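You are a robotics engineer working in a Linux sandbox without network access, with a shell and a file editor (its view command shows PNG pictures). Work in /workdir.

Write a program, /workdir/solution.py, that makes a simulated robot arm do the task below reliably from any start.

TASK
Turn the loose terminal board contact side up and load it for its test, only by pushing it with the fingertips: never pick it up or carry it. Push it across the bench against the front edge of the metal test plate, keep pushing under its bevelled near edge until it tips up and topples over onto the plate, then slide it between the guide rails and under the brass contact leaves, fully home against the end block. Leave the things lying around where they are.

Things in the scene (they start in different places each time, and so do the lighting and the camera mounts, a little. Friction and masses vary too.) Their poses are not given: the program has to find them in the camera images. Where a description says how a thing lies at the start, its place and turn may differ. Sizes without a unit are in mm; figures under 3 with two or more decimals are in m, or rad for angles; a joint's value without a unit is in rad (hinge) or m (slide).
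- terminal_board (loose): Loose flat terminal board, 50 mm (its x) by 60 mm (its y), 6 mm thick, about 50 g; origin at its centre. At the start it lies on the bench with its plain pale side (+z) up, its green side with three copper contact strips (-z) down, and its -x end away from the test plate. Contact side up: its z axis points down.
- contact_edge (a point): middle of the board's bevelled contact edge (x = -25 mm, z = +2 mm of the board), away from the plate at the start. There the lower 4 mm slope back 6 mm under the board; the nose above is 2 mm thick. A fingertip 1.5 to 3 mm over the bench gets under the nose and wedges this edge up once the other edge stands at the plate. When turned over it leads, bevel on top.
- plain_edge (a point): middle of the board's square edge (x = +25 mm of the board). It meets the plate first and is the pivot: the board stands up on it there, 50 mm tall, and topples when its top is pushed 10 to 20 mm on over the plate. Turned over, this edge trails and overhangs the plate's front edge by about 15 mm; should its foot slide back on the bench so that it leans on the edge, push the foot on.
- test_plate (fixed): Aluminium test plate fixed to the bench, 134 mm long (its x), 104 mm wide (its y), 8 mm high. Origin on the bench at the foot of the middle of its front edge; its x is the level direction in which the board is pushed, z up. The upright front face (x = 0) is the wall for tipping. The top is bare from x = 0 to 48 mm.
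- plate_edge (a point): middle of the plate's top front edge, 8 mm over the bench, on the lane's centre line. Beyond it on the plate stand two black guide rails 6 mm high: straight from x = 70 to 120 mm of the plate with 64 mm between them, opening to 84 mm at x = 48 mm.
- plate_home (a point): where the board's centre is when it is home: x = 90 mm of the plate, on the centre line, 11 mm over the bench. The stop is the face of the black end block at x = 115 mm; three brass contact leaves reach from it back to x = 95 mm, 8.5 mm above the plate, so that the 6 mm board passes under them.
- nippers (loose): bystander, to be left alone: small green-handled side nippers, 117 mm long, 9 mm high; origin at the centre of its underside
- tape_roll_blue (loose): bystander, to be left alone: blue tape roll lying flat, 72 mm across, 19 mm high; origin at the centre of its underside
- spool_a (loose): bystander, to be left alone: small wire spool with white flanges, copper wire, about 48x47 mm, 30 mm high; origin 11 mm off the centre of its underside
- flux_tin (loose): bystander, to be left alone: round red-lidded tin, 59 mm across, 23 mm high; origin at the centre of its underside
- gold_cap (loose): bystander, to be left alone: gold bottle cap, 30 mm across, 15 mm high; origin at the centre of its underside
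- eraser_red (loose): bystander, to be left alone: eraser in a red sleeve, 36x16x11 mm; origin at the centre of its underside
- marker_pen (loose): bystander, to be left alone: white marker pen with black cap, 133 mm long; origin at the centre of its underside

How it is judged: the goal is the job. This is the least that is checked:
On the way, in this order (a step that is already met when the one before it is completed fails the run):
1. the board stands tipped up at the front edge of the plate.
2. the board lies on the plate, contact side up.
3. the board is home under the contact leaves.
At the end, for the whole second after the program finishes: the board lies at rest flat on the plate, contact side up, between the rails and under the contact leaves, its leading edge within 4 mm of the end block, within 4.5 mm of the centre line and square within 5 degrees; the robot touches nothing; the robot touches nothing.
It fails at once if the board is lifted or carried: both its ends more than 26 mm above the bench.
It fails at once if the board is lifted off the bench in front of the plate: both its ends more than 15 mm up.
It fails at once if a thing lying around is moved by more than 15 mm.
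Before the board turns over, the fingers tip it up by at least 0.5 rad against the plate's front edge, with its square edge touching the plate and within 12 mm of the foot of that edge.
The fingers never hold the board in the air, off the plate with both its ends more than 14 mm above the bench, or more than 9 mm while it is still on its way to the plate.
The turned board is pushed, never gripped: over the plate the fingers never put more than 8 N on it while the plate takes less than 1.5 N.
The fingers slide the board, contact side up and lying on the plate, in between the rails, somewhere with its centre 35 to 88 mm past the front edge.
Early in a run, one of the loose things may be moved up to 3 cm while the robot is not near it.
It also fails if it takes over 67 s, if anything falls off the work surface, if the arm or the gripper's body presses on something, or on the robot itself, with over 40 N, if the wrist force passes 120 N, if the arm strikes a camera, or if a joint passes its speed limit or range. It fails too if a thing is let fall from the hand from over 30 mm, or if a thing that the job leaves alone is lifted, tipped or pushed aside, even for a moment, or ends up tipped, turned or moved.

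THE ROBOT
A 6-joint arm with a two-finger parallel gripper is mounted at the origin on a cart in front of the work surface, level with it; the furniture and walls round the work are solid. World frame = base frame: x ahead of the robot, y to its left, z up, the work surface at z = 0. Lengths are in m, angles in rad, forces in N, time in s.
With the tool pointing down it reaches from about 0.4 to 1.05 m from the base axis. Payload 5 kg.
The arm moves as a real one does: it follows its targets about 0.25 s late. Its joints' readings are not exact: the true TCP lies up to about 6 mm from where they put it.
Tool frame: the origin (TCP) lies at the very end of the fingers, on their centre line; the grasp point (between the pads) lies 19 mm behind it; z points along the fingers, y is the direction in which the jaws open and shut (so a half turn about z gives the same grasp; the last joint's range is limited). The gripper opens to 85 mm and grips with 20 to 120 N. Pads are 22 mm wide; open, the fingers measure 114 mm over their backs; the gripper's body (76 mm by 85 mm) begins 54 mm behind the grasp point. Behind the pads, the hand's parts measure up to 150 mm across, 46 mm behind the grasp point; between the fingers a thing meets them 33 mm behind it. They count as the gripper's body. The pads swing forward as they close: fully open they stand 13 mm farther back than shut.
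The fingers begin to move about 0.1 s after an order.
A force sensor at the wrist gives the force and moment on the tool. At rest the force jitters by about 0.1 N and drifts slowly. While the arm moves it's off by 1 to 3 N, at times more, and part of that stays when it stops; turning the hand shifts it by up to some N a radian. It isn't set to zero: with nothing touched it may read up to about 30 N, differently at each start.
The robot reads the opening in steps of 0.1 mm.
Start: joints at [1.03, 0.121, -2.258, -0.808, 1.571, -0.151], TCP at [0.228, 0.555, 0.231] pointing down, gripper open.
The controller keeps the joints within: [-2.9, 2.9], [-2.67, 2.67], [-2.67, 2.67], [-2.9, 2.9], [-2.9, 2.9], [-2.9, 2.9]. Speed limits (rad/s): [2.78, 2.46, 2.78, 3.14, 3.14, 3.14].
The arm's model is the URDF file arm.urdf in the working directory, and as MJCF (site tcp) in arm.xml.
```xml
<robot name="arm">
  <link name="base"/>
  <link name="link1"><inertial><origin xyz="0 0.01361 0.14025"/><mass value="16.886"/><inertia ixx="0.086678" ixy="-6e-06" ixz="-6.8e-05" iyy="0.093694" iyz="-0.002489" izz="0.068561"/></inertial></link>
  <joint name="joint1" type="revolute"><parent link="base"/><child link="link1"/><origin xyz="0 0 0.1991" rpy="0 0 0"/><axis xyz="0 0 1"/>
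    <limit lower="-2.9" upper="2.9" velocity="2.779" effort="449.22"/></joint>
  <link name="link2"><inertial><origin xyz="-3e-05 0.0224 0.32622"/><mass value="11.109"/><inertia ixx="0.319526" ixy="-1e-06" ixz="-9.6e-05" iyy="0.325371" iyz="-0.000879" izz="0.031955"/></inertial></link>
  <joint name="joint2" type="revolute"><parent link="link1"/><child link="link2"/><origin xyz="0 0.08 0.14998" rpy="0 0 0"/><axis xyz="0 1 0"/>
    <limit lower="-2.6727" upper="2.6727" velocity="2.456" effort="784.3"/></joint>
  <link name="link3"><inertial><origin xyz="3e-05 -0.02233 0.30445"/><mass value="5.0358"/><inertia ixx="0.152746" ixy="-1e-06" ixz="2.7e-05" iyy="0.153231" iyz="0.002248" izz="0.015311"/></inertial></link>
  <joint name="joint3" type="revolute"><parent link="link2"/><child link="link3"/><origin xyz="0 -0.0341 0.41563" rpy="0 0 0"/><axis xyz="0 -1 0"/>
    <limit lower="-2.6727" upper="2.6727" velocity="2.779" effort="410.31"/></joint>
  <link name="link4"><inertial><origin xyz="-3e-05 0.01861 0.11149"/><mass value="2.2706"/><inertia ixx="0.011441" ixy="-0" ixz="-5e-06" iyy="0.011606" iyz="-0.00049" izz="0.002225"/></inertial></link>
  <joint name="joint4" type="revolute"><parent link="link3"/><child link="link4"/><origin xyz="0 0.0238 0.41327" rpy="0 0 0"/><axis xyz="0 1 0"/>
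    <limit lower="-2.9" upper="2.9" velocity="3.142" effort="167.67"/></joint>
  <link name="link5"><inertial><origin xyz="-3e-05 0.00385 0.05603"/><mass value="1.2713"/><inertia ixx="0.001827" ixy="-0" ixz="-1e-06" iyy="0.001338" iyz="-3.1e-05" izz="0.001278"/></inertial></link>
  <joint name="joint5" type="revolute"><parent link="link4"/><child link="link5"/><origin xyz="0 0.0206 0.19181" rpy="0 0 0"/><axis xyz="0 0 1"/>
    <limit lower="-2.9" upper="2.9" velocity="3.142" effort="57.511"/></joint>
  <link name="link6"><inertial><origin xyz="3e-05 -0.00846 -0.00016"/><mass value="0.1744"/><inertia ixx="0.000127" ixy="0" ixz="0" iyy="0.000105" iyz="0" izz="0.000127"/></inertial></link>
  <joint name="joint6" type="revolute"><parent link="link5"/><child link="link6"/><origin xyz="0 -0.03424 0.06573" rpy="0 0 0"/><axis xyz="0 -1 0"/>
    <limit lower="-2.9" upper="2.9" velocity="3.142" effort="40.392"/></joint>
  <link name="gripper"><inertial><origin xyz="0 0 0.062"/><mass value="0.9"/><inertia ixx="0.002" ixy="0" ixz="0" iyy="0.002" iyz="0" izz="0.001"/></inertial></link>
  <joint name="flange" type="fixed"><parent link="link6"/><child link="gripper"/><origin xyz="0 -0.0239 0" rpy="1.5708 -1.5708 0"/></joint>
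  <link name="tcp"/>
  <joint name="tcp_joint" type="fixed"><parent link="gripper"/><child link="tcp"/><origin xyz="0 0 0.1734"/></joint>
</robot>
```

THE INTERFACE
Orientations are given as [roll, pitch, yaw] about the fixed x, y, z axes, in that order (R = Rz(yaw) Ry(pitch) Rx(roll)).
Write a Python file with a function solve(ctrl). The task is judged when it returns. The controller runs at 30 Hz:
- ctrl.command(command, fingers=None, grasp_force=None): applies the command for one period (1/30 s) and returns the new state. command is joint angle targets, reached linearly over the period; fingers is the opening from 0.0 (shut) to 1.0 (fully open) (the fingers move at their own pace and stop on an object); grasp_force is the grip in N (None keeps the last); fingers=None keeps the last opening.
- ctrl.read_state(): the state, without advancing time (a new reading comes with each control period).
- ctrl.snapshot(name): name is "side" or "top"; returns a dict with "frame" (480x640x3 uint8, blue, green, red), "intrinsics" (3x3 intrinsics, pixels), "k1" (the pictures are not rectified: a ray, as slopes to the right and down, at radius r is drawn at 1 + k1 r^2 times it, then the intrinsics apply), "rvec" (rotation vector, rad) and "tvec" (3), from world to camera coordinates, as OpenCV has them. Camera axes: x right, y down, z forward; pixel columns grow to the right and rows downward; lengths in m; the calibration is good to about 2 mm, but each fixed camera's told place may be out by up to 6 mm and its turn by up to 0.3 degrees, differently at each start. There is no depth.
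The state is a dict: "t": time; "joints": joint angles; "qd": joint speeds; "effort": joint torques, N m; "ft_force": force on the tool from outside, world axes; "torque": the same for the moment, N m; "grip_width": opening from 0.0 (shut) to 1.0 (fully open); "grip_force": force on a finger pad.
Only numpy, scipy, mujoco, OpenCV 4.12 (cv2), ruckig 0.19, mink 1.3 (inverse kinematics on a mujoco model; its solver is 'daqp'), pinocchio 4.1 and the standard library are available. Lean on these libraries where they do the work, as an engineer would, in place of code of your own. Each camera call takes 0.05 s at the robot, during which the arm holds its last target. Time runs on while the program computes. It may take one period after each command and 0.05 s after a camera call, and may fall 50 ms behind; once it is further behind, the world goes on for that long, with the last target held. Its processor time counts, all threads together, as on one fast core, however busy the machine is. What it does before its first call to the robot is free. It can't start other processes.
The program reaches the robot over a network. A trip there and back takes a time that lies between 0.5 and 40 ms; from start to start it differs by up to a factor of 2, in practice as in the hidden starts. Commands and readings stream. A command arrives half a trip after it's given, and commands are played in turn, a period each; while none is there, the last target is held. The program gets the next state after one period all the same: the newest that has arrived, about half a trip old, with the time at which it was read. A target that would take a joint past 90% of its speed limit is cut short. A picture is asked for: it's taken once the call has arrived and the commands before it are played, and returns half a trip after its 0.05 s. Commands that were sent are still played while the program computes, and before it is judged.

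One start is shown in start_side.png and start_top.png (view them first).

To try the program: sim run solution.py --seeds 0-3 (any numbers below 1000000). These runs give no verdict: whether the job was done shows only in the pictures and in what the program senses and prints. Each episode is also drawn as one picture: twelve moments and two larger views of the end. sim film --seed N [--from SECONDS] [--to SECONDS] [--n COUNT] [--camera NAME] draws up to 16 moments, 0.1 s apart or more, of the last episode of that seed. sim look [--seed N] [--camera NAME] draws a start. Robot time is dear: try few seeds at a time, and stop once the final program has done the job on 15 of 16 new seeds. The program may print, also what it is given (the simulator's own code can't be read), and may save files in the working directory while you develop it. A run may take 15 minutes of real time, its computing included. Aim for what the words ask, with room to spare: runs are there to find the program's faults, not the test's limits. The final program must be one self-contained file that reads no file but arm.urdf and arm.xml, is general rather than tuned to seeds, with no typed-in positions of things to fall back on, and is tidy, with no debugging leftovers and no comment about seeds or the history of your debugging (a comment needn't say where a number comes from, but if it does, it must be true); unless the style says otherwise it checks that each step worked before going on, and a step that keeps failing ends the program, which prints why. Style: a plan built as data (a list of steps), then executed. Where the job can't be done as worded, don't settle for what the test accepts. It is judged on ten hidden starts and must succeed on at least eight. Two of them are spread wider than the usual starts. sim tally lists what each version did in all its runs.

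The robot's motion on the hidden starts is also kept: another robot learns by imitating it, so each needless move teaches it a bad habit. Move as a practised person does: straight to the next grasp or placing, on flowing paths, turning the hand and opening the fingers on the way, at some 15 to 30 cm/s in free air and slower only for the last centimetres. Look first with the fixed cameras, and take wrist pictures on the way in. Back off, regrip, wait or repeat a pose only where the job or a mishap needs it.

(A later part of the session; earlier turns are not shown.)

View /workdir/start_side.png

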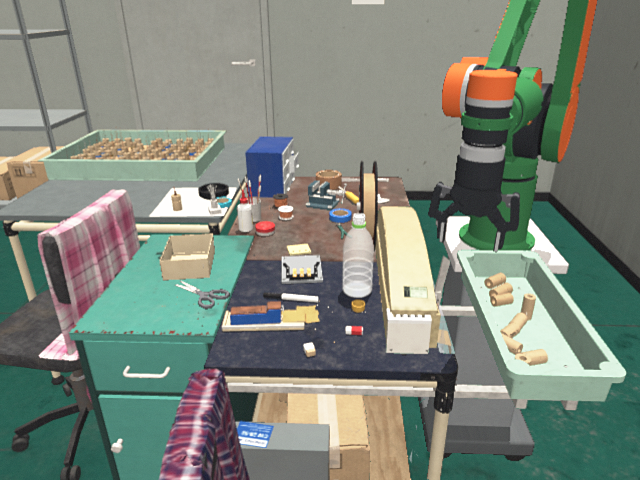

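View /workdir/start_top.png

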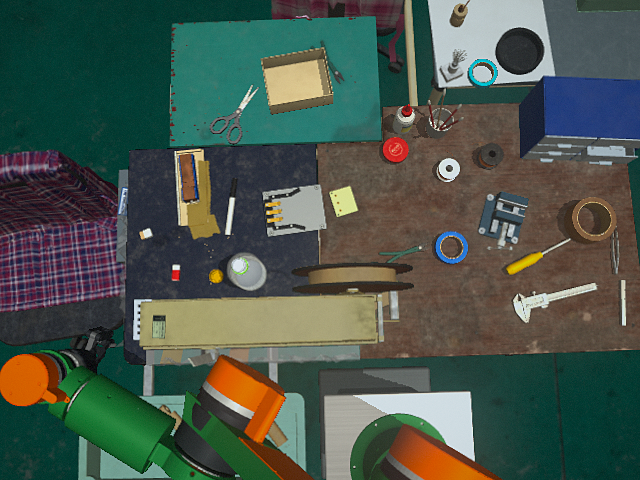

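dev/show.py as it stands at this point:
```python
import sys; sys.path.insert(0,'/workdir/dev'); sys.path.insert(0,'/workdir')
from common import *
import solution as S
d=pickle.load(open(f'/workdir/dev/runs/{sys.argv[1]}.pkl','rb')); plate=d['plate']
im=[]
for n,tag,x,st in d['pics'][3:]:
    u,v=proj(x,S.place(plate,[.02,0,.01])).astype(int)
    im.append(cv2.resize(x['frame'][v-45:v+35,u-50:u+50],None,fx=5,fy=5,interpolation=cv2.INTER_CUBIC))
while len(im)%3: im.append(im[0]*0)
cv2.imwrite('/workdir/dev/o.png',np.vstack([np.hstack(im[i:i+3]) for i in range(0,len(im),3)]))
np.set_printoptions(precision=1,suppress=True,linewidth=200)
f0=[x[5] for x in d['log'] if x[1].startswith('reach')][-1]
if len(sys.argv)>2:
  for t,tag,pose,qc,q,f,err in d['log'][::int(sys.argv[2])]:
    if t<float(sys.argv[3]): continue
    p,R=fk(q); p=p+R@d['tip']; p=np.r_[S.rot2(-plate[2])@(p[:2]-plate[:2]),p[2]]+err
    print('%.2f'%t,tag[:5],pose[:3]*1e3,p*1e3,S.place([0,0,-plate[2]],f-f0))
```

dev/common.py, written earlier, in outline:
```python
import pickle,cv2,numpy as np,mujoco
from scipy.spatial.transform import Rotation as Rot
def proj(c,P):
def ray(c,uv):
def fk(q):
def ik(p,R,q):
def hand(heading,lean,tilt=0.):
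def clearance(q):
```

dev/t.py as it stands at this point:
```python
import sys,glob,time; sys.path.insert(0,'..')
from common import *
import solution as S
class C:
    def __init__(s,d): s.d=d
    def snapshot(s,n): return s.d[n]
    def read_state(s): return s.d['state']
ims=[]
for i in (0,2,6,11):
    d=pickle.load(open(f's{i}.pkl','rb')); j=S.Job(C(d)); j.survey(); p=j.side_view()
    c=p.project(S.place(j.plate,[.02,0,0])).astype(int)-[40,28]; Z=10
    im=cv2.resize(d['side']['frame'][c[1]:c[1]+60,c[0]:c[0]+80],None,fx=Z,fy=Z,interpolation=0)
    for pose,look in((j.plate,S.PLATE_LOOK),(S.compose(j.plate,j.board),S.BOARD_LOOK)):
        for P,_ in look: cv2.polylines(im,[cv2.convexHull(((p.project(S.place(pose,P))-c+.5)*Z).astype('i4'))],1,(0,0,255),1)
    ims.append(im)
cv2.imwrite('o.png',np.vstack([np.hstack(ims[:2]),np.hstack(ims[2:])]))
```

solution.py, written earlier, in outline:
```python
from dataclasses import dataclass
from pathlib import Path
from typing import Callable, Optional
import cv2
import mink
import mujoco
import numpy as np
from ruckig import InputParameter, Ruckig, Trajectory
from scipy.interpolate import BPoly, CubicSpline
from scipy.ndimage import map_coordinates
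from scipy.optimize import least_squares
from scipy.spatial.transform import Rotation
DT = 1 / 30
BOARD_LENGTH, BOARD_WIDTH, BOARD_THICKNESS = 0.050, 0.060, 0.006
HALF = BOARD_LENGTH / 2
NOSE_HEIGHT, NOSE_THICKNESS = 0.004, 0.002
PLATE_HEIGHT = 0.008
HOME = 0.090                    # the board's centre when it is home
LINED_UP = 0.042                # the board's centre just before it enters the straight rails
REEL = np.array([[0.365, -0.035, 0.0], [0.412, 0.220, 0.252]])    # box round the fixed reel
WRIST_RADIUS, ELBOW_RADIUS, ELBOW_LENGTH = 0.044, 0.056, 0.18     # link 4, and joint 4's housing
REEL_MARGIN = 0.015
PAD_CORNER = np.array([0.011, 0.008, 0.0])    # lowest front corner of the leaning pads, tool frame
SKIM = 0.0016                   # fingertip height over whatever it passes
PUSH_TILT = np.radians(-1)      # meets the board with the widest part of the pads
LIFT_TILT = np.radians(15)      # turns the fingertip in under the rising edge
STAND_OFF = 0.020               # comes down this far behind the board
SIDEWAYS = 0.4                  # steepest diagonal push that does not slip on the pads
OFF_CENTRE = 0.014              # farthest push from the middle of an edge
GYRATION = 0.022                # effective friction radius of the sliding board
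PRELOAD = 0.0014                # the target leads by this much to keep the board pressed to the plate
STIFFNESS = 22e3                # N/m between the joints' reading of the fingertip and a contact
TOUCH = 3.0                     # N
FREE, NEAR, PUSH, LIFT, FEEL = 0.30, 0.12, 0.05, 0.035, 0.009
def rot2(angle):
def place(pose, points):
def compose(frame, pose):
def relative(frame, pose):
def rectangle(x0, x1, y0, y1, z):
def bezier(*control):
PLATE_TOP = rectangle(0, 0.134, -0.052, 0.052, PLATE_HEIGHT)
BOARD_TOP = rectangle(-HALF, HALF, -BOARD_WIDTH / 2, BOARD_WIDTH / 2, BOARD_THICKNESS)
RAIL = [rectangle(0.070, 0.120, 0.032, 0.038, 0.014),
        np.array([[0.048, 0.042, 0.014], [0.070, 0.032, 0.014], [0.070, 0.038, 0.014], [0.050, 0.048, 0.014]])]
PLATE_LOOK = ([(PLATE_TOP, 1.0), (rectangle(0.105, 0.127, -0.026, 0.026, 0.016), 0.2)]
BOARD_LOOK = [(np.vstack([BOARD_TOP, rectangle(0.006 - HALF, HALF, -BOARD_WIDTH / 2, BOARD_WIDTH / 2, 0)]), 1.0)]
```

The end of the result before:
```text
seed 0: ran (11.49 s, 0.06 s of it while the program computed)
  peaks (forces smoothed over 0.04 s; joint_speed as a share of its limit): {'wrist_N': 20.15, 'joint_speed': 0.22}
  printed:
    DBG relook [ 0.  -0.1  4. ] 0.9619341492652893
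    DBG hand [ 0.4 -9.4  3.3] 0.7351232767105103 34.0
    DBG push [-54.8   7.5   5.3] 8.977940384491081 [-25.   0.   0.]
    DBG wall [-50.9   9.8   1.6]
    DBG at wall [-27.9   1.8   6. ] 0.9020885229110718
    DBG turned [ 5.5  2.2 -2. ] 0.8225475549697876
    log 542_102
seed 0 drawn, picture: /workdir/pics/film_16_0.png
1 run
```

```bash
cd /workdir; python3 dev/show.py 542_102 2 3.5
```

View /workdir/dev/o.png

View /workdir/pics/film_16_0.png

```text
3.54 reach [-100.5   12.3   13.3] [-98.1   9.5  42.8] [ 0.9 -0.3 -1.4]
3.61 reach [-100.5   12.3    9. ] [-98.5   9.2  36. ] [ 1.5  0.5 -1.6]
3.67 reach [-100.5   12.3    7.4] [-98.9   9.9  28.2] [0.1 1.  0.1]
3.74 touch [-100.5   12.3    6.7] [-99.3  11.4  20.3] [ 0.4  0.2 -0.7]
3.81 touch [-100.5   12.3    6.1] [-99.7  12.9  13.9] [ 0.8 -0.2 -1. ]
3.88 touch [-100.5   12.3    5.5] [-100.1   13.8    9.7] [ 1.4  0.1 -0.3]
3.94 touch [-100.5   12.3    4.9] [-100.2   13.5    7.9] [ 1.3  0.9 -1. ]
4.01 touch [-100.5   12.3    4.3] [-100.2   12.5    7.6] [ 1.6  0.6 -0.1]
4.08 touch [-100.5   12.3    3.7] [-100.2   11.5    7.7] [1.1 0.1 0.4]
4.14 touch [-100.5   12.3    3.1] [-100.2   10.9    7.5] [ 0.6  0.2 -0.1]
4.21 touch [-100.5   12.3    2.5] [-100.2   10.9    6.8] [ 1.2 -0.   0.3]
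4.28 touch [-100.5   12.3    1.9] [-100.3   11.2    5.7] [ 1.1 -0.2  0.4]
4.34 touch [-100.5   12.3    1.3] [-100.4   11.7    4.4] [ 0.8  0.5 -0.6]
4.41 touch [-100.5   12.3    0.7] [-100.4   12.2    3.2] [ 1.4  0.9 -0.2]
4.47 touch [-100.5   12.3    0.1] [-100.5   12.4    2.3] [ 1.5  0.2 -0.5]
4.54 touch [-100.5   12.3   -0.5] [-100.5   12.4    1.7] [ 1.3  0.2 -0.2]
4.61 touch [-100.5   12.3   -1.1] [-100.5   12.4    1.1] [ 1.1  0.2 -0. ]
4.67 touch [-100.5   12.3   -1.7] [-100.5   12.3    0.6] [ 0.7  0.3 -0.2]
4.74 touch [-100.5   12.3   -2.3] [-100.5   12.3    0. ] [0.8 0.3 0.2]
4.81 touch [-100.5   12.3   -2.9] [-100.5   12.3   -0.6] [ 0.6  0.4 -0.1]
4.88 touch [-100.5   12.3   -3.5] [-100.5   12.4   -1.2] [ 0.7  0.3 -0.1]
4.94 touch [-100.5   12.3   -4.1] [-100.5   12.5   -1.9] [1.2 0.1 0.2]
5.01 touch [-100.5   12.3   -4.7] [-100.5   12.5   -2.5] [ 0.9  0.1 -0.2]
5.08 touch [-100.5   12.3   -5.3] [-100.5   12.5   -3.2] [0.8 0.1 0. ]
5.14 touch [-100.5   12.3    1.6] [-100.5   12.4   -0.5] [0.5 0.8 9.5]
5.28 push  [-99.8   3.1   1.6] [-100.1    3.    -0.8] [ 0.3  2.2 19.6]
5.34 push  [-98.4   4.3   1.6] [-100.1    3.1   -0.5] [ 0.8  0.4 11.5]
5.41 push  [-96.    6.4   1.6] [-100.1    3.2   -0.1] [1.2 0.8 2. ]
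5.47 push  [-93.4   8.4   1.6] [-100.     3.1    0.4] [0.7 0.3 0.1]
5.54 push  [-90.6  10.2   1.6] [-99.3   3.7   0.8] [0.7 0.1 0.5]
5.61 push  [-87.8  11.8   1.6] [-97.5   5.5   0.9] [1.3 0.3 0.3]
5.67 push  [-84.7  13.1   1.6] [-95.1   7.6   1. ] [ 1.1 -0.3  0.5]
5.74 push  [-81.5  14.    1.6] [-92.4   9.4   1.2] [ 0.5 -0.4  0.8]
5.81 push  [-78.3  13.8   1.6] [-89.5  10.9   1.4] [ 1.  -0.1  0.3]
5.88 push  [-75.1  13.4   1.6] [-86.5  12.1   1.6] [ 0.6 -0.2  0.5]
5.94 push  [-71.8  12.9   1.6] [-83.4  12.9   1.6] [ 1.2 -0.5  0.3]
6.01 push  [-68.6  12.4   1.6] [-80.3  13.7   1.6] [1.7 0.3 0.5]
6.08 push  [-65.4  11.9   1.6] [-77.2  13.9   1.7] [1.7 0.8 0.1]
6.14 push  [-62.2  11.4   1.6] [-74.1  13.4   1.8] [0.9 1.  0. ]
6.21 push  [-58.9  10.8   1.6] [-70.9  12.7   1.9] [0.2 0.7 0.3]
6.28 push  [-56.   10.2   1.6] [-67.7  11.9   1.8] [0.4 1.1 0.1]
6.34 push  [-54.5   9.9   1.6] [-64.5  11.4   1.7] [0.5 0.7 0.5]
6.41 push  [-53.9   9.9   1.6] [-61.5  11.    1.5] [ 0.9  0.4 -0. ]
6.47 push  [-53.3   9.9   1.6] [-58.9  10.7   1.4] [1.  0.8 0.3]
6.54 push  [-52.7   9.9   1.6] [-56.9  10.4   1.4] [0.2 0.6 0.1]
6.61 push  [-52.1   9.9   1.6] [-55.6  10.3   1.4] [ 0.8  0.5 -0. ]
6.67 push  [-51.5   9.9   1.6] [-54.7  10.3   1.5] [1.  0.2 0.1]
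6.74 push  [-50.9   9.9   1.6] [-53.8  10.2   1.5] [ 1.   0.3 -0. ]
6.81 push  [-50.3   9.9   1.6] [-53.   10.1   1.6] [ 0.7  0.2 -0.3]
6.88 push  [-49.7   9.9   1.6] [-52.3   9.9   1.7] [1.  0.2 0.2]
6.94 push  [-49.1   9.9   1.6] [-51.5   9.8   1.7] [1.2 0.5 0.1]
7.01 push  [-48.5   9.9   1.6] [-50.9   9.8   1.7] [-0.9  0.6  0.3]
7.08 push  [-48.6   9.9   1.6] [-49.6   9.8   1.6] [-6.3  0.8  1. ]
7.20 tip o [-48.6   9.9   1.8] [-49.3   9.8   1.5] [-12.7   1.    2.7]
7.27 tip o [-48.6   9.9   3.4] [-49.3   9.8   1.5] [-12.8   1.1   2.8]
7.33 tip o [-48.5   9.9   5.6] [-49.3   9.8   1.5] [-12.6   1.    2.7]
7.40 tip o [-48.3   9.9   7.8] [-49.2   9.7   1.6] [-13.7   2.2   0.6]
7.47 tip o [-48.    9.9   9.9] [-49.    9.6   2.4] [-15.4   3.9  -0.3]
7.53 tip o [-47.6   9.9  12.1] [-48.9   9.6   3.7] [-14.8   3.1   0.1]
7.60 tip o [-47.    9.9  14.2] [-48.8   9.6   5.5] [-14.2   2.9   0.1]
7.67 tip o [-46.3   9.9  16.2] [-48.5   9.5   7.7] [-13.9   3.8   0.5]
7.73 tip o [-45.6   9.9  18.3] [-48.1   9.4   9.9] [-12.8   3.7   2. ]
7.80 tip o [-44.8   9.9  20.3] [-47.6   9.2  12.1] [-12.5   3.2   2.7]
7.87 tip o [-43.9   9.9  22.3] [-47.1   9.1  14.3] [-12.9   2.8   3.9]
7.93 tip o [-42.9   9.9  24.2] [-46.4   9.   16.3] [-11.5   3.3   4.5]
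8.00 tip o [-41.8   9.9  26.1] [-45.6   9.   18.4] [-12.9   3.1   4.5]
8.07 tip o [-40.6   9.9  27.8] [-44.7   8.9  20.4] [-11.2   2.9   5. ]
8.13 tip o [-39.3   9.9  29.6] [-43.7   8.8  22.4] [-11.9   2.5   5.5]
8.20 tip o [-37.9   9.9  31.2] [-42.5   8.7  24.4] [-1.   0.5  0.9]
8.27 tip o [-36.3   9.9  32.7] [-40.7   8.6  26.4] [-4.2  0.1  3.2]
8.33 tip o [-34.6   9.9  34.1] [-39.5   8.6  28.2] [-4.2 -0.3  3.4]
8.40 tip o [-31.9   9.9  35.6] [-38.1   8.7  29.8] [-3.  -0.4  3.6]
8.47 tip o [-28.8   9.9  36.7] [-36.5   9.1  31.3] [-0.2  0.5  0.4]
8.53 tip o [-25.5   9.9  37.3] [-34.9   9.6  32.8] [ 0.7  0.1 -0. ]
8.60 tip o [-22.2   9.9  37.7] [-33.    9.7  34.1] [-0.5 -0.4  0.4]
8.67 tip o [-18.9   9.9  37.9] [-30.9  10.   35.1] [-0.6 -0.3  0.1]
8.73 tip o [-15.5   9.9  38. ] [-28.2  10.7  35.7] [ 0.6 -0.6  1.2]
8.80 tip o [-12.2   9.9  38. ] [-25.   11.1  36.3] [ 1.1 -0.1 -0.3]
8.87 tip o [-8.9  9.9 38.1] [-21.4  10.6  37.1] [ 0.7  0.9 -0.6]
8.93 tip o [-5.5  9.9 38.1] [-17.7  10.   38. ] [0.5 1.6 0.7]
9.00 tip o [-2.2  9.9 38.1] [-14.2   9.8  38.4] [0.1 0.1 1.1]
9.07 tip o [ 1.2  9.9 38.1] [-10.8   9.9  38.4] [0.1 0.8 0.4]
9.13 tip o [ 4.5  9.9 38. ] [-7.6 10.  38.2] [ 0.7 -0.1  0.7]
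9.20 tip o [ 7.8  9.9 38. ] [-4.3 10.1 38. ] [ 0.3 -0.1 -0.1]
9.27 tip o [ 9.7  9.9 38. ] [-1.1 10.2 37.8] [ 1.  -0.4  0.3]
9.33 tip o [10.   9.9 38. ] [ 2.1 10.1 37.8] [ 1.1 -0.3 -0.2]
9.40 tip o [ 9.7  9.9 38. ] [ 4.8 10.1 37.8] [0.9 0.9 0.9]
9.47 tip o [ 7.5  9.9 38. ] [ 6.8 10.  37.8] [0.7 0.1 0.3]
9.53 tip o [ 2.6  9.9 37.6] [ 7.9 10.  37.8] [ 1.2 -0.1 -0.2]
9.60 tip o [-4.5  9.9 36.4] [ 8.  10.  37.8] [ 1.  -0.   0.3]
9.67 tip o [-11.7   9.9  34.2] [ 6.8  9.7 37.6] [ 0.8 -0.2  0.9]
9.73 tip o [-17.3   9.9  31.4] [ 2.7  9.3 36.9] [ 0.9 -0.2  0. ]
9.80 tip o [-20.5   9.9  29.2] [-3.1  9.8 35.4] [0.9 0.3 0.7]
9.87 tip o [-21.8   9.9  28.2] [-9.2 10.7 33.5] [ 0.2  0.9 -0.3]
9.93 tip o [-22.    9.9  28. ] [-13.8  10.7  32.1] [ 1.3  1.4 -0.6]
10.00 tip o [-22.    9.9  28. ] [-16.5  10.   31.3] [ 2.1  0.6 -0.6]
10.07 tip o [-22.    9.9  28. ] [-18.    9.3  30.5] [ 2.2  0.2 -0.6]
10.13 tip o [-22.    9.9  28. ] [-19.3   9.3  29.7] [ 2.  -0.2 -0.9]
```

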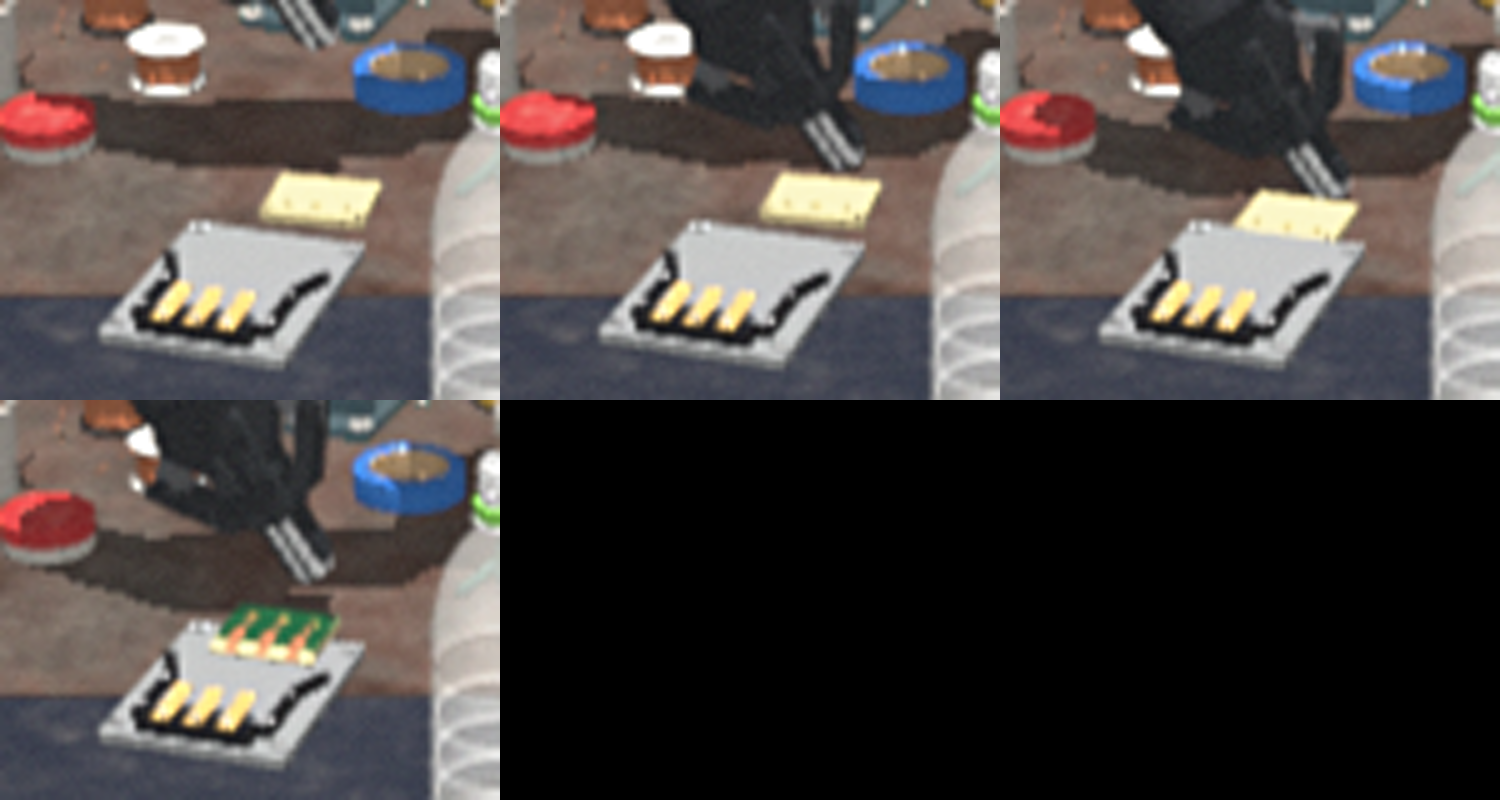

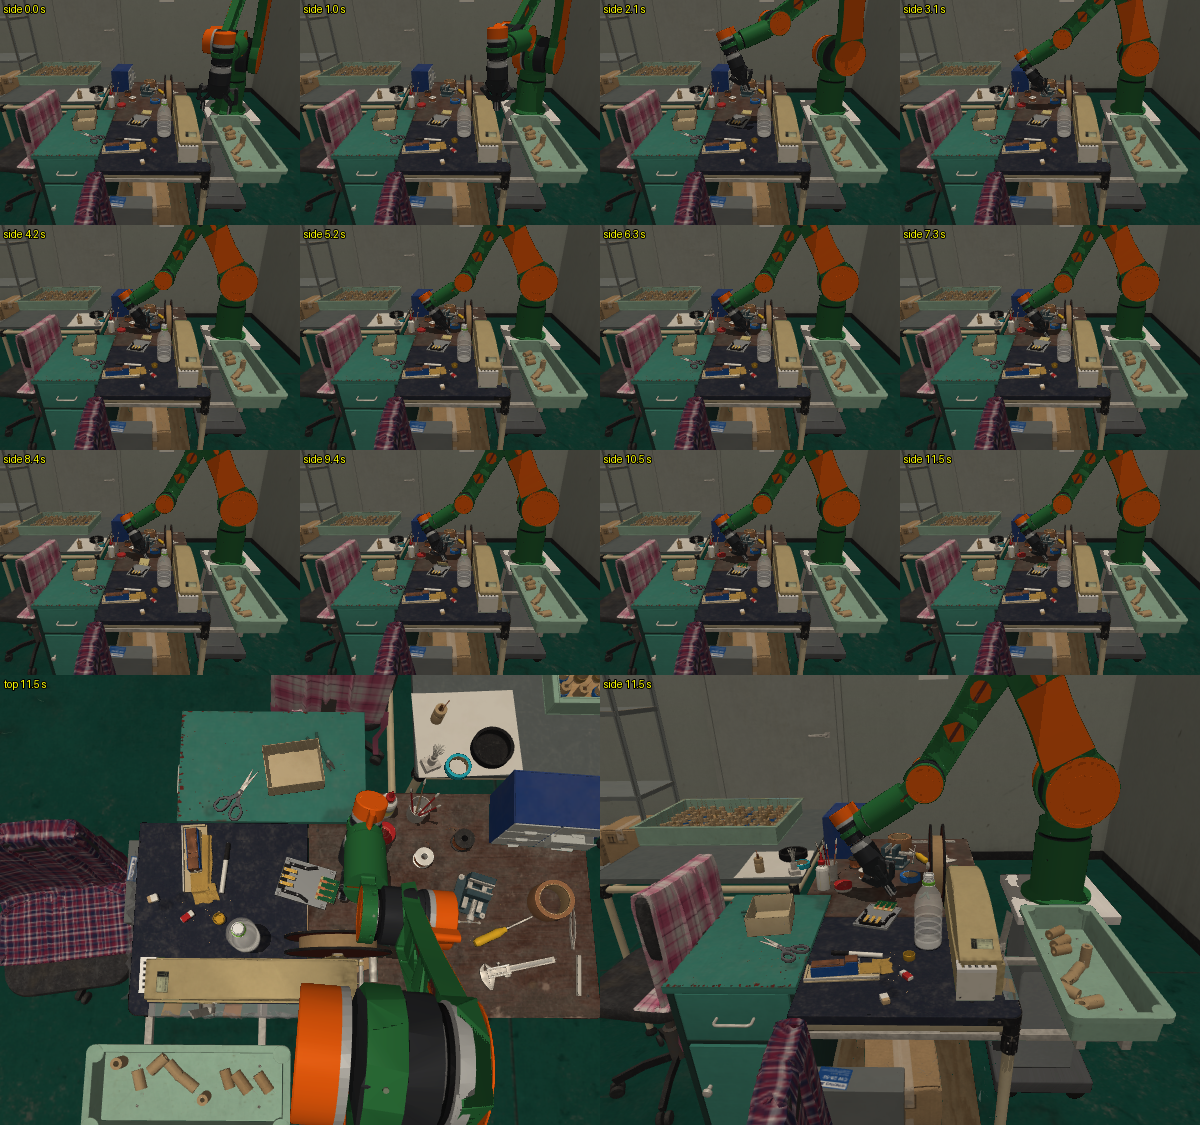

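```bash
cd /workdir; f=$(sim film --seed 0 --from 7.9 --to 9.5 --n 16 --camera side | sed 's/.*picture: //'); python3 - $f <<'E'
import cv2,sys,numpy as np
im=cv2.imread(sys.argv[1]); print(im.shape); h,w=im.shape[0]//4,im.shape[1]//4
t=[cv2.resize(im[r*h+int(h*.43):r*h+int(h*.60),c*w+int(w*.41):c*w+int(w*.55)],(380,340),interpolation=cv2.INTER_CUBIC) for r in range(4) for c in range(4)]
cv2.imwrite('dev/o.png',cv2.convertScaleAbs(np.vstack([np.hstack(t[i:i+4]) for i in range(0,16,4)]),alpha=1.5))
E
```

View /workdir/dev/o.png

```text
(900, 1200, 3)
```

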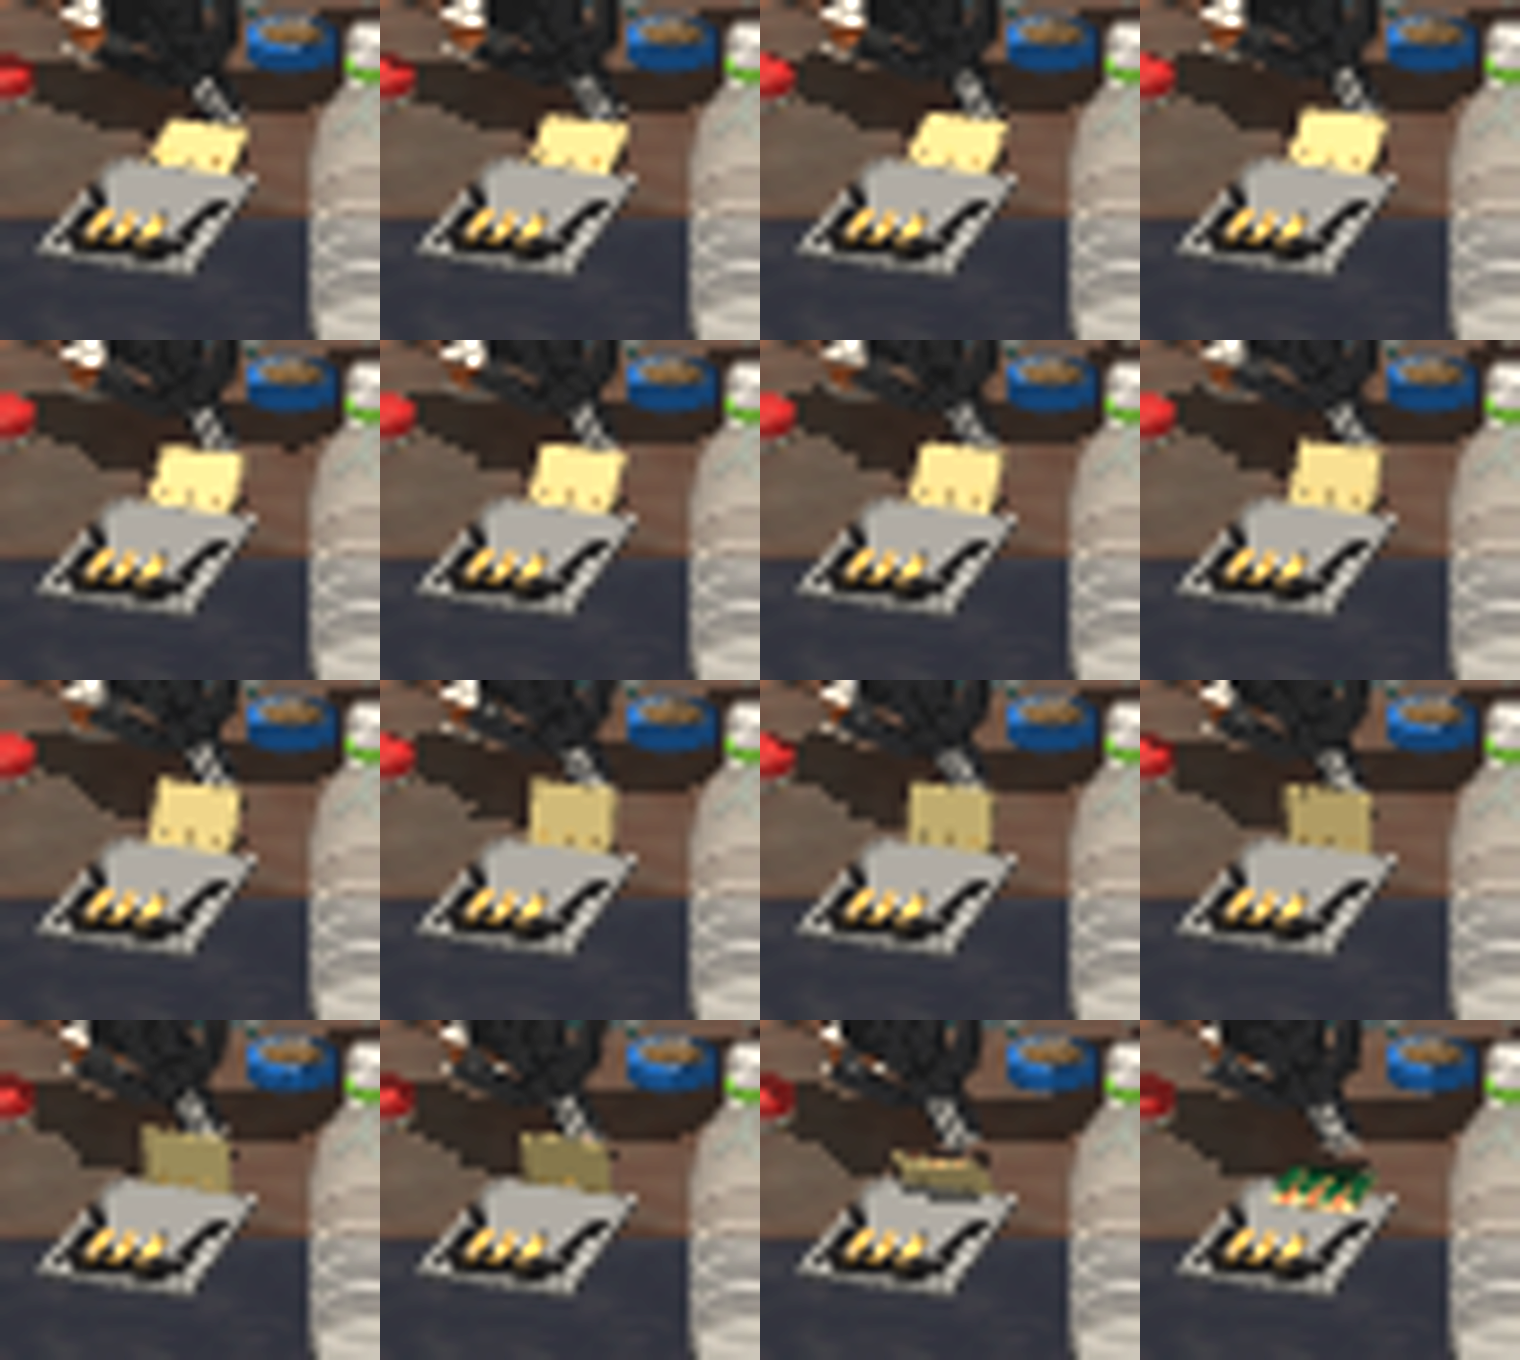

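```bash
cd /workdir/dev; cat > allshots.py <<'E'
import sys,glob; sys.path.insert(0,'..')
from common import *
d0=pickle.load(open('s0.pkl','rb'))['top']
sift=cv2.SIFT_create(); mask=np.zeros((480,640),'u1'); mask[20:340,130:]=255
k0,e0=sift.detectAndCompute(d0['frame'],mask)
shots={i:pickle.load(open(f's{i}.pkl','rb'))['top'] for i in range(12)}
for f in sorted(glob.glob('looks/*.png')):
    im=cv2.imread(f); k,e=sift.detectAndCompute(im,mask)
    ms=[a for a,b in cv2.BFMatcher().knnMatch(e,e0,2) if a.distance<.75*b.distance]
    H,_=cv2.findHomography(np.array([k[a.queryIdx].pt for a in ms]),np.array([k0[a.trainIdx].pt for a in ms]),cv2.RANSAC,1.)
    shots[int(f[6:-4])]=dict(d0,frame=cv2.warpPerspective(im,H,(640,480)))
pickle.dump(shots,open('shots.pkl','wb'))
E
cd ..; for s in $(seq 140 199); do f=$(sim look --seed $s --camera top | sed 's/.*picture: //'); mv $f dev/looks/$s.png; done; cd dev; python3 allshots.py
cat > t.py <<'E'
import sys,glob,time; sys.path.insert(0,'..')
from common import *
import solution as S
np.set_printoptions(precision=0,suppress=True,linewidth=200)
shots=pickle.load(open('shots.pkl','rb')); st=pickle.load(open('s0.pkl','rb'))['state']
class C:
    def __init__(s,d): s.d=d
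    def snapshot(s,n): return s.d
    def read_state(s): return st
box=S.Arm.reel_clearance
def disk(self,pose):
    self.solve_joints(pose, self.target)
    link = self.config.data.body("link4")
    axes, wrist = link.xmat.reshape(3, 3), self.config.data.body("link6").xpos
    elbow = link.xpos + axes[:, 1] * ((wrist - link.xpos) @ axes[:, 1]); g=[]
    for end, radius in ((wrist, .044), (elbow - .18 * axes[:, 1], .056)):
        a = np.linspace(elbow, end, 30)
        g.append(np.hypot(np.maximum(0,abs(a[:,0]-.389)-.024),np.maximum(0,np.hypot(a[:,1]-.093,a[:,2]-.125)-.128)).min()-radius)
    return min(g)
def blob(p,mask,z,lo,hi):
    n,l,s,c=cv2.connectedComponentsWithStats(mask.astype('u1')); o=[]
    for i in range(1,n):
        P=p.point_at(c[i],z)
        if s[i,4]>150 and (P[:2]>lo).all() and (P[:2]<hi).all(): o.append(P)
    return o
for k,sh in shots.items():
    j=S.Job(C(sh))
    try: j.survey()
    except S.Failed as e: print(k,e); continue
    p=S.Picture(sh); B,G,R=p.bgr.transpose(2,0,1)
    obs=[(P,.024) for P in blob(p,(B>120)&(abs(R-B)<45),.03,(.55,-.25),(.71,-.08))]+[(P,.03) for P in blob(p,(R>2.2*G)&(R>90),.023,(.62,-.1),(.75,.05))]+[(P,.036) for P in blob(p,(B>1.8*R)&(B>100),.019,(.35,-.25),(.55,-.05))]+[(np.array([.775,-.05,.11]),.022)]
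    out=[]
    for f in (box,disk):
        S.Arm.reel_clearance=f
        try: j.choose_lean()
        except S.Failed: pass
        a=j.arm; best=(1,0)
        prof=np.vstack([np.linspace(u,v,10) for u,v in [((.008,0),(.014,.011)),((.014,.011),(.03,.047)),((.03,.047),(.067,.092)),((.067,.092),(.045,.12))]])
        pts=np.array([[x,y,-z] for y,z in prof for x in (-.015,0,.015)])
        for pose in np.linspace(j.behind(j.board,j.plan_push(-.025)[0],.025,0),j.hand(-.05,0,0),8):
            W=(pts-a.tip)@a.orientation(pose).T+S.place(j.plate,pose[:3])
            for i,(P,r) in enumerate(obs):
                best=min(best,(np.hypot(np.maximum(0,np.linalg.norm(W[:,:2]-P[:2],axis=1)-r),np.maximum(0,W[:,2]-P[2])).min(),P[2]))
        out+=[np.degrees(j.lean),best[0]*1e3,best[1]*1e3]
    if out[0]>39 or out[1]<25: print(k,j.plate*[1e3,1e3,57.3],j.board*[1e3,1e3,57.3],np.array(out))
E
python3 t.py
```

```text
2 [592. 116.  93.] [-91.  -1.  -8.] [26. 16. 23. 24. 18. 23.]
3 [615.  46.  76.] [-66.   4. -10.] [26. 15. 30. 22. 20. 30.]
4 [525.  23.  82.] [-92.  -2. -10.] [32. 13. 30. 28. 20. 30.]
5 [567.  27.  80.] [-91.  -3.  -9.] [26.  7. 30. 24.  9. 30.]
6 [472.  24.  86.] [-46.   2.  -4.] [42. 34. 30. 36. 38. 30.]
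9 [493.  -6.  99.] [-60.   7.  10.] [38.  1. 30. 36.  4. 30.]
11 [511.  97.  74.] [-88.   8.  -9.] [44. 35. 30. 36. 40. 30.]
102 [484.   9.  83.] [-61.   0.   1.] [40. 45. 30. 34. 50. 30.]
103 [523.  73. 102.] [-53.  -7.   4.] [32. 24. 23. 30. 27. 23.]
104 [568.  49.  77.] [-77.   5.  -2.] [30. 13. 30. 24. 20. 19.]
105 [586. 159.  90.] [-76.  -5.   1.] [26. 25. 23. 26. 25. 23.]
106 [647. 117.  89.] [-47.  -6.  -7.] [22.  0. 23. 22.  0. 23.]
107 [576.  88.  98.] [-71.  -8.  11.] [28. 14. 23. 26. 16. 23.]
108 [583. 141.  85.] [-83.  -7.   9.] [26. 22. 23. 26. 22. 23.]
110 [475. -21.  90.] [-49.  -7.  -6.] [40.  0. 30. 36.  0. 30.]
111 [577.  79.  95.] [-57.  -7.  11.] [28. 18. 23. 26. 20. 23.]
114 [566. -28.  97.] [-65.   3.   1.] [28.  0. 30. 24.  0. 30.]
115 [565.  60. 101.] [-96.  -7.  -2.] [28. 16. 30. 26. 16. 30.]
116 [565.  74. 105.] [-70.   2.   1.] [28. 22. 23. 28. 22. 23.]
117 [544.  28.  85.] [-70.  -3.  -3.] [30. 21. 30. 24. 25. 30.]
118 [581. 109.  92.] [-67.  -2.  10.] [26. 23. 23. 26. 23. 23.]
120 [582.   4.  95.] [-66.   1.  -3.] [26.  0. 30. 24.  0. 30.]
121 [576.  38.  89.] [-54.   8.  -8.] [26. 14. 30. 24. 14. 30.]
122 [555.   5.  80.] [-54.   0. -10.] [28.  4. 30. 22.  9. 30.]
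124 [594. 107.  98.] [-63.   8.   2.] [26. 22. 23. 24. 24. 23.]
125 [579.  59.  79.] [-90.   5.   8.] [28. 18. 30. 22. 25. 30.]
126 [518.  76. 106.] [-89.  -7.  10.] [34. 21. 23. 32. 25. 23.]
127 [567.  91. 104.] [-79.   2.   7.] [28. 16. 23. 28. 16. 23.]
129 [584.   9. 103.] [-57.   5.  -4.] [28. 19. 23. 24. 23. 30.]
130 [554. -11.  87.] [-58.  -1.  -0.] [28.  1. 30. 24.  3. 30.]
132 [602.  98. 103.] [-54.   1.  10.] [24.  5. 23. 24.  5. 23.]
133 [612.  95.  93.] [-90.   6.  -6.] [24. 18. 23. 22. 19. 23.]
134 [589.  15. 100.] [-81.   6.   4.] [26.  0. 30. 24.  0. 30.]
136 [555.  68. 101.] [-81.  -2.   2.] [28. 23. 23. 26. 25. 23.]
138 [616. 150. 105.] [-52.   2.  -8.] [22.  2. 23. 22.  2. 23.]
139 [521.  51.  75.] [-48.  -8.  -6.] [36.  9. 30. 30. 20. 30.]
142 [602. 124.  90.] [-78.   7.  -4.] [26. 19. 23. 24. 21. 23.]
144 [585.  34.  76.] [-81.  -8.   8.] [26. 16. 30. 22. 20. 30.]
147 [602.  23.  91.] [-57.  -4.   4.] [26. 19. 23. 22. 23. 23.]
152 [537.  54.  78.] [-79.   2.   2.] [34. 14. 30. 28. 24. 30.]
153 [629. 117. 102.] [-76.   8.   2.] [22.  0. 23. 22.  0. 23.]
157 [545.  43.  79.] [-79.   7.   5.] [32. 15. 30. 26. 23. 30.]
159 [621. 103.  76.] [-78.   1.   9.] [26. 20. 23. 24. 23. 23.]
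161 [576.  26.  82.] [-66.  -6.  -5.] [26. 20. 30. 22. 23. 30.]
162 [563.  29. 101.] [-95.   2.  -7.] [28.  3. 30. 26.  3. 30.]
163 [567.  60. 100.] [-83.   0.  -9.] [28. 16. 30. 26. 16. 30.]
165 [584.  83. 105.] [-53.  -7.  11.] [26.  0. 23. 26.  0. 23.]
167 [533.  23.  78.] [-56.  -2.   7.] [32. 13. 19. 26. 14. 19.]
170 [587. 103. 106.] [-86.   9. -10.] [26. 13. 23. 26. 13. 23.]
171 [561.  45.  97.] [-62.  -5.  -7.] [28. 25. 23. 24. 29. 30.]
172 [480.  97.  89.] [-48.   2.  -7.] [42. 69. 30. 38. 70. 30.]
174 [594.  40. 104.] [-67.   3.   5.] [26.  8. 30. 24.  8. 30.]
175 [558.  -4.  74.] [-90.  -4.  -7.] [28.  8. 30. 22. 13. 30.]
176 [637. 110. 102.] [-55.  -3.  -7.] [22.  0. 23. 22.  0. 23.]
178 [523.   8.  99.] [-82.   1.   6.] [34.  0. 30. 30.  0. 30.]
180 [601.  75.  80.] [-87.   1.  11.] [26. 23. 23. 24. 26. 23.]
182 [522. -23.  83.] [-56.  -4.  -5.] [32. 16. 30. 26. 26. 30.]
184 [586.  80.  97.] [-56.  -5.  -3.] [26. 19. 23. 24. 21. 23.]
185 [607. 118.  86.] [-79.  -6.  -4.] [24. 21. 23. 24. 21. 23.]
186 [474.  91.  97.] [-65.   8.   0.] [40. 79. 23. 40. 79. 23.]
188 [603.  41.  94.] [-59.  -1.  -4.] [24.  0. 30. 22.  0. 30.]
189 [607. 120. 101.] [-88.  -9. -10.] [24.  3. 23. 24.  3. 23.]
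191 [598. 119.  87.] [-66.   4.   6.] [26. 23. 23. 24. 26. 23.]
192 [491.  28.  76.] [-47.   3.   3.] [40. 16. 30. 32. 26. 30.]
193 [628.  62.  77.] [-92.   1.  -1.] [24.  2. 30. 22.  4. 30.]
194 [598.  79.  89.] [-72.   8.  -4.] [26. 25. 23. 24. 27. 23.]
195 [521. -11.  83.] [-65.  -6.   3.] [32. 11. 30. 26. 20. 30.]
196 [505.   4. 104.] [-90.  -9.  -3.] [36.  6. 30. 36.  6. 30.]
197 [581.  79.  91.] [-53.  -3.   0.] [26. 21. 23. 24. 23. 23.]
```

```bash
cd /workdir/dev; cat > t2.py <<'E'
exec(open('t.py').read().split('for k,sh in shots')[0])
tiles=[]; res=[]
for k,sh in shots.items():
    j=S.Job(C(sh)); j.survey()
    p=S.Picture(sh); B,G,R=p.bgr.transpose(2,0,1)
    obs=[(P,.024) for P in blob(p,(B>120)&(abs(R-B)<45),.03,(.55,-.25),(.71,-.08))]+[(P,.03) for P in blob(p,(R>2.2*G)&(R>90),.023,(.62,-.1),(.75,.05))]+[(P,.036) for P in blob(p,(B>1.8*R)&(B>100),.019,(.35,-.25),(.55,-.05))]+[(np.array([.775,-.05,.11]),.022)]
    j.choose_lean(); a=j.arm; out=[]
    prof=np.vstack([np.linspace(u,v,10) for u,v in [((.008,0),(.014,.011)),((.014,.011),(.015,.038)),((.015,.038),(.03,.047)),((.03,.047),(.067,.092)),((.067,.092),(.045,.12))]])
    pts=np.array([[x,y,-z] for y,z in prof for x in (-.009,0,.009)]+[[-.011,y,-z] for y in(-.008,.008) for z in (0,.02,.037)])
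    for gap,dy in ((.02,0),(.006,0),(0,0),(.02,.02)):
        best=1
        for pose in np.linspace(j.behind(j.board,j.plan_push(-.025)[0]+dy,gap,0),j.hand(-.05,0,0),8):
            W=(pts-a.tip)@a.orientation(pose).T+S.place(j.plate,pose[:3])
            for i,(P,r) in enumerate(obs):
                best=min(best,np.hypot(np.maximum(0,np.linalg.norm(W[:,:2]-P[:2],axis=1)-r),np.maximum(0,W[:,2]-P[2])).min())
        out.append(best*1e3)
    near=min(np.linalg.norm(S.compose(j.plate,j.board)[:2]-P[:2])-r for P,r in obs)
    res.append((out[0],k,out,near))
    X,Y=np.meshgrid(np.arange(.02,-.24,-.001),np.arange(-.11,.11,.001)); uv=p.project(S.place(j.plate,np.stack([X,Y,X*0+.02],-1))).astype('f4')
    v=cv2.remap(sh['frame'],uv[...,0],uv[...,1],1); cv2.putText(v,str(k),(5,15),0,.5,(255,255,255)); tiles.append((out[0],v))
for r in sorted(res)[:24]: print(r[1],np.array(r[2]),round(r[3]*1e3))
t=[v for _,v in sorted(tiles,key=lambda x:x[0])[:20]]
cv2.imwrite('o.png',np.vstack([np.hstack(t[i:i+5]) for i in range(0,20,5)]))
E
python3 t2.py
```

View /workdir/dev/o.png

```text
110 [0. 0. 6. 0.] 99
114 [0. 2. 8. 2.] 63
134 [0. 2. 7. 2.] 57
130 [1. 4. 5. 8.] 70
120 [ 2. 14. 20.  5.] 73
106 [ 3. 14. 20. 13.] 74
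193 [ 5. 10. 15. 14.] 62
153 [ 6. 13. 16. 14.] 66
178 [ 7. 21. 27.  7.] 75
188 [ 7. 16. 16. 11.] 57
5 [ 7.  7.  8. 15.] 73
9 [ 7. 21. 27. 10.] 103
122 [ 8. 18. 23. 15.] 93
175 [ 8.  7.  7. 14.] 70
176 [ 8. 22. 28. 15.] 78
167 [ 9. 21. 26.  0.] 74
165 [ 9. 10. 12. 13.] 68
189 [10. 12. 13. 16.] 73
139 [10. 16. 20. 22.] 134
132 [11. 16. 20. 19.] 74
195 [11. 12. 12. 17.] 90
162 [13. 23. 23. 14.] 82
4 [13. 13. 14. 19.] 80
170 [13. 14. 14. 19.] 64
```

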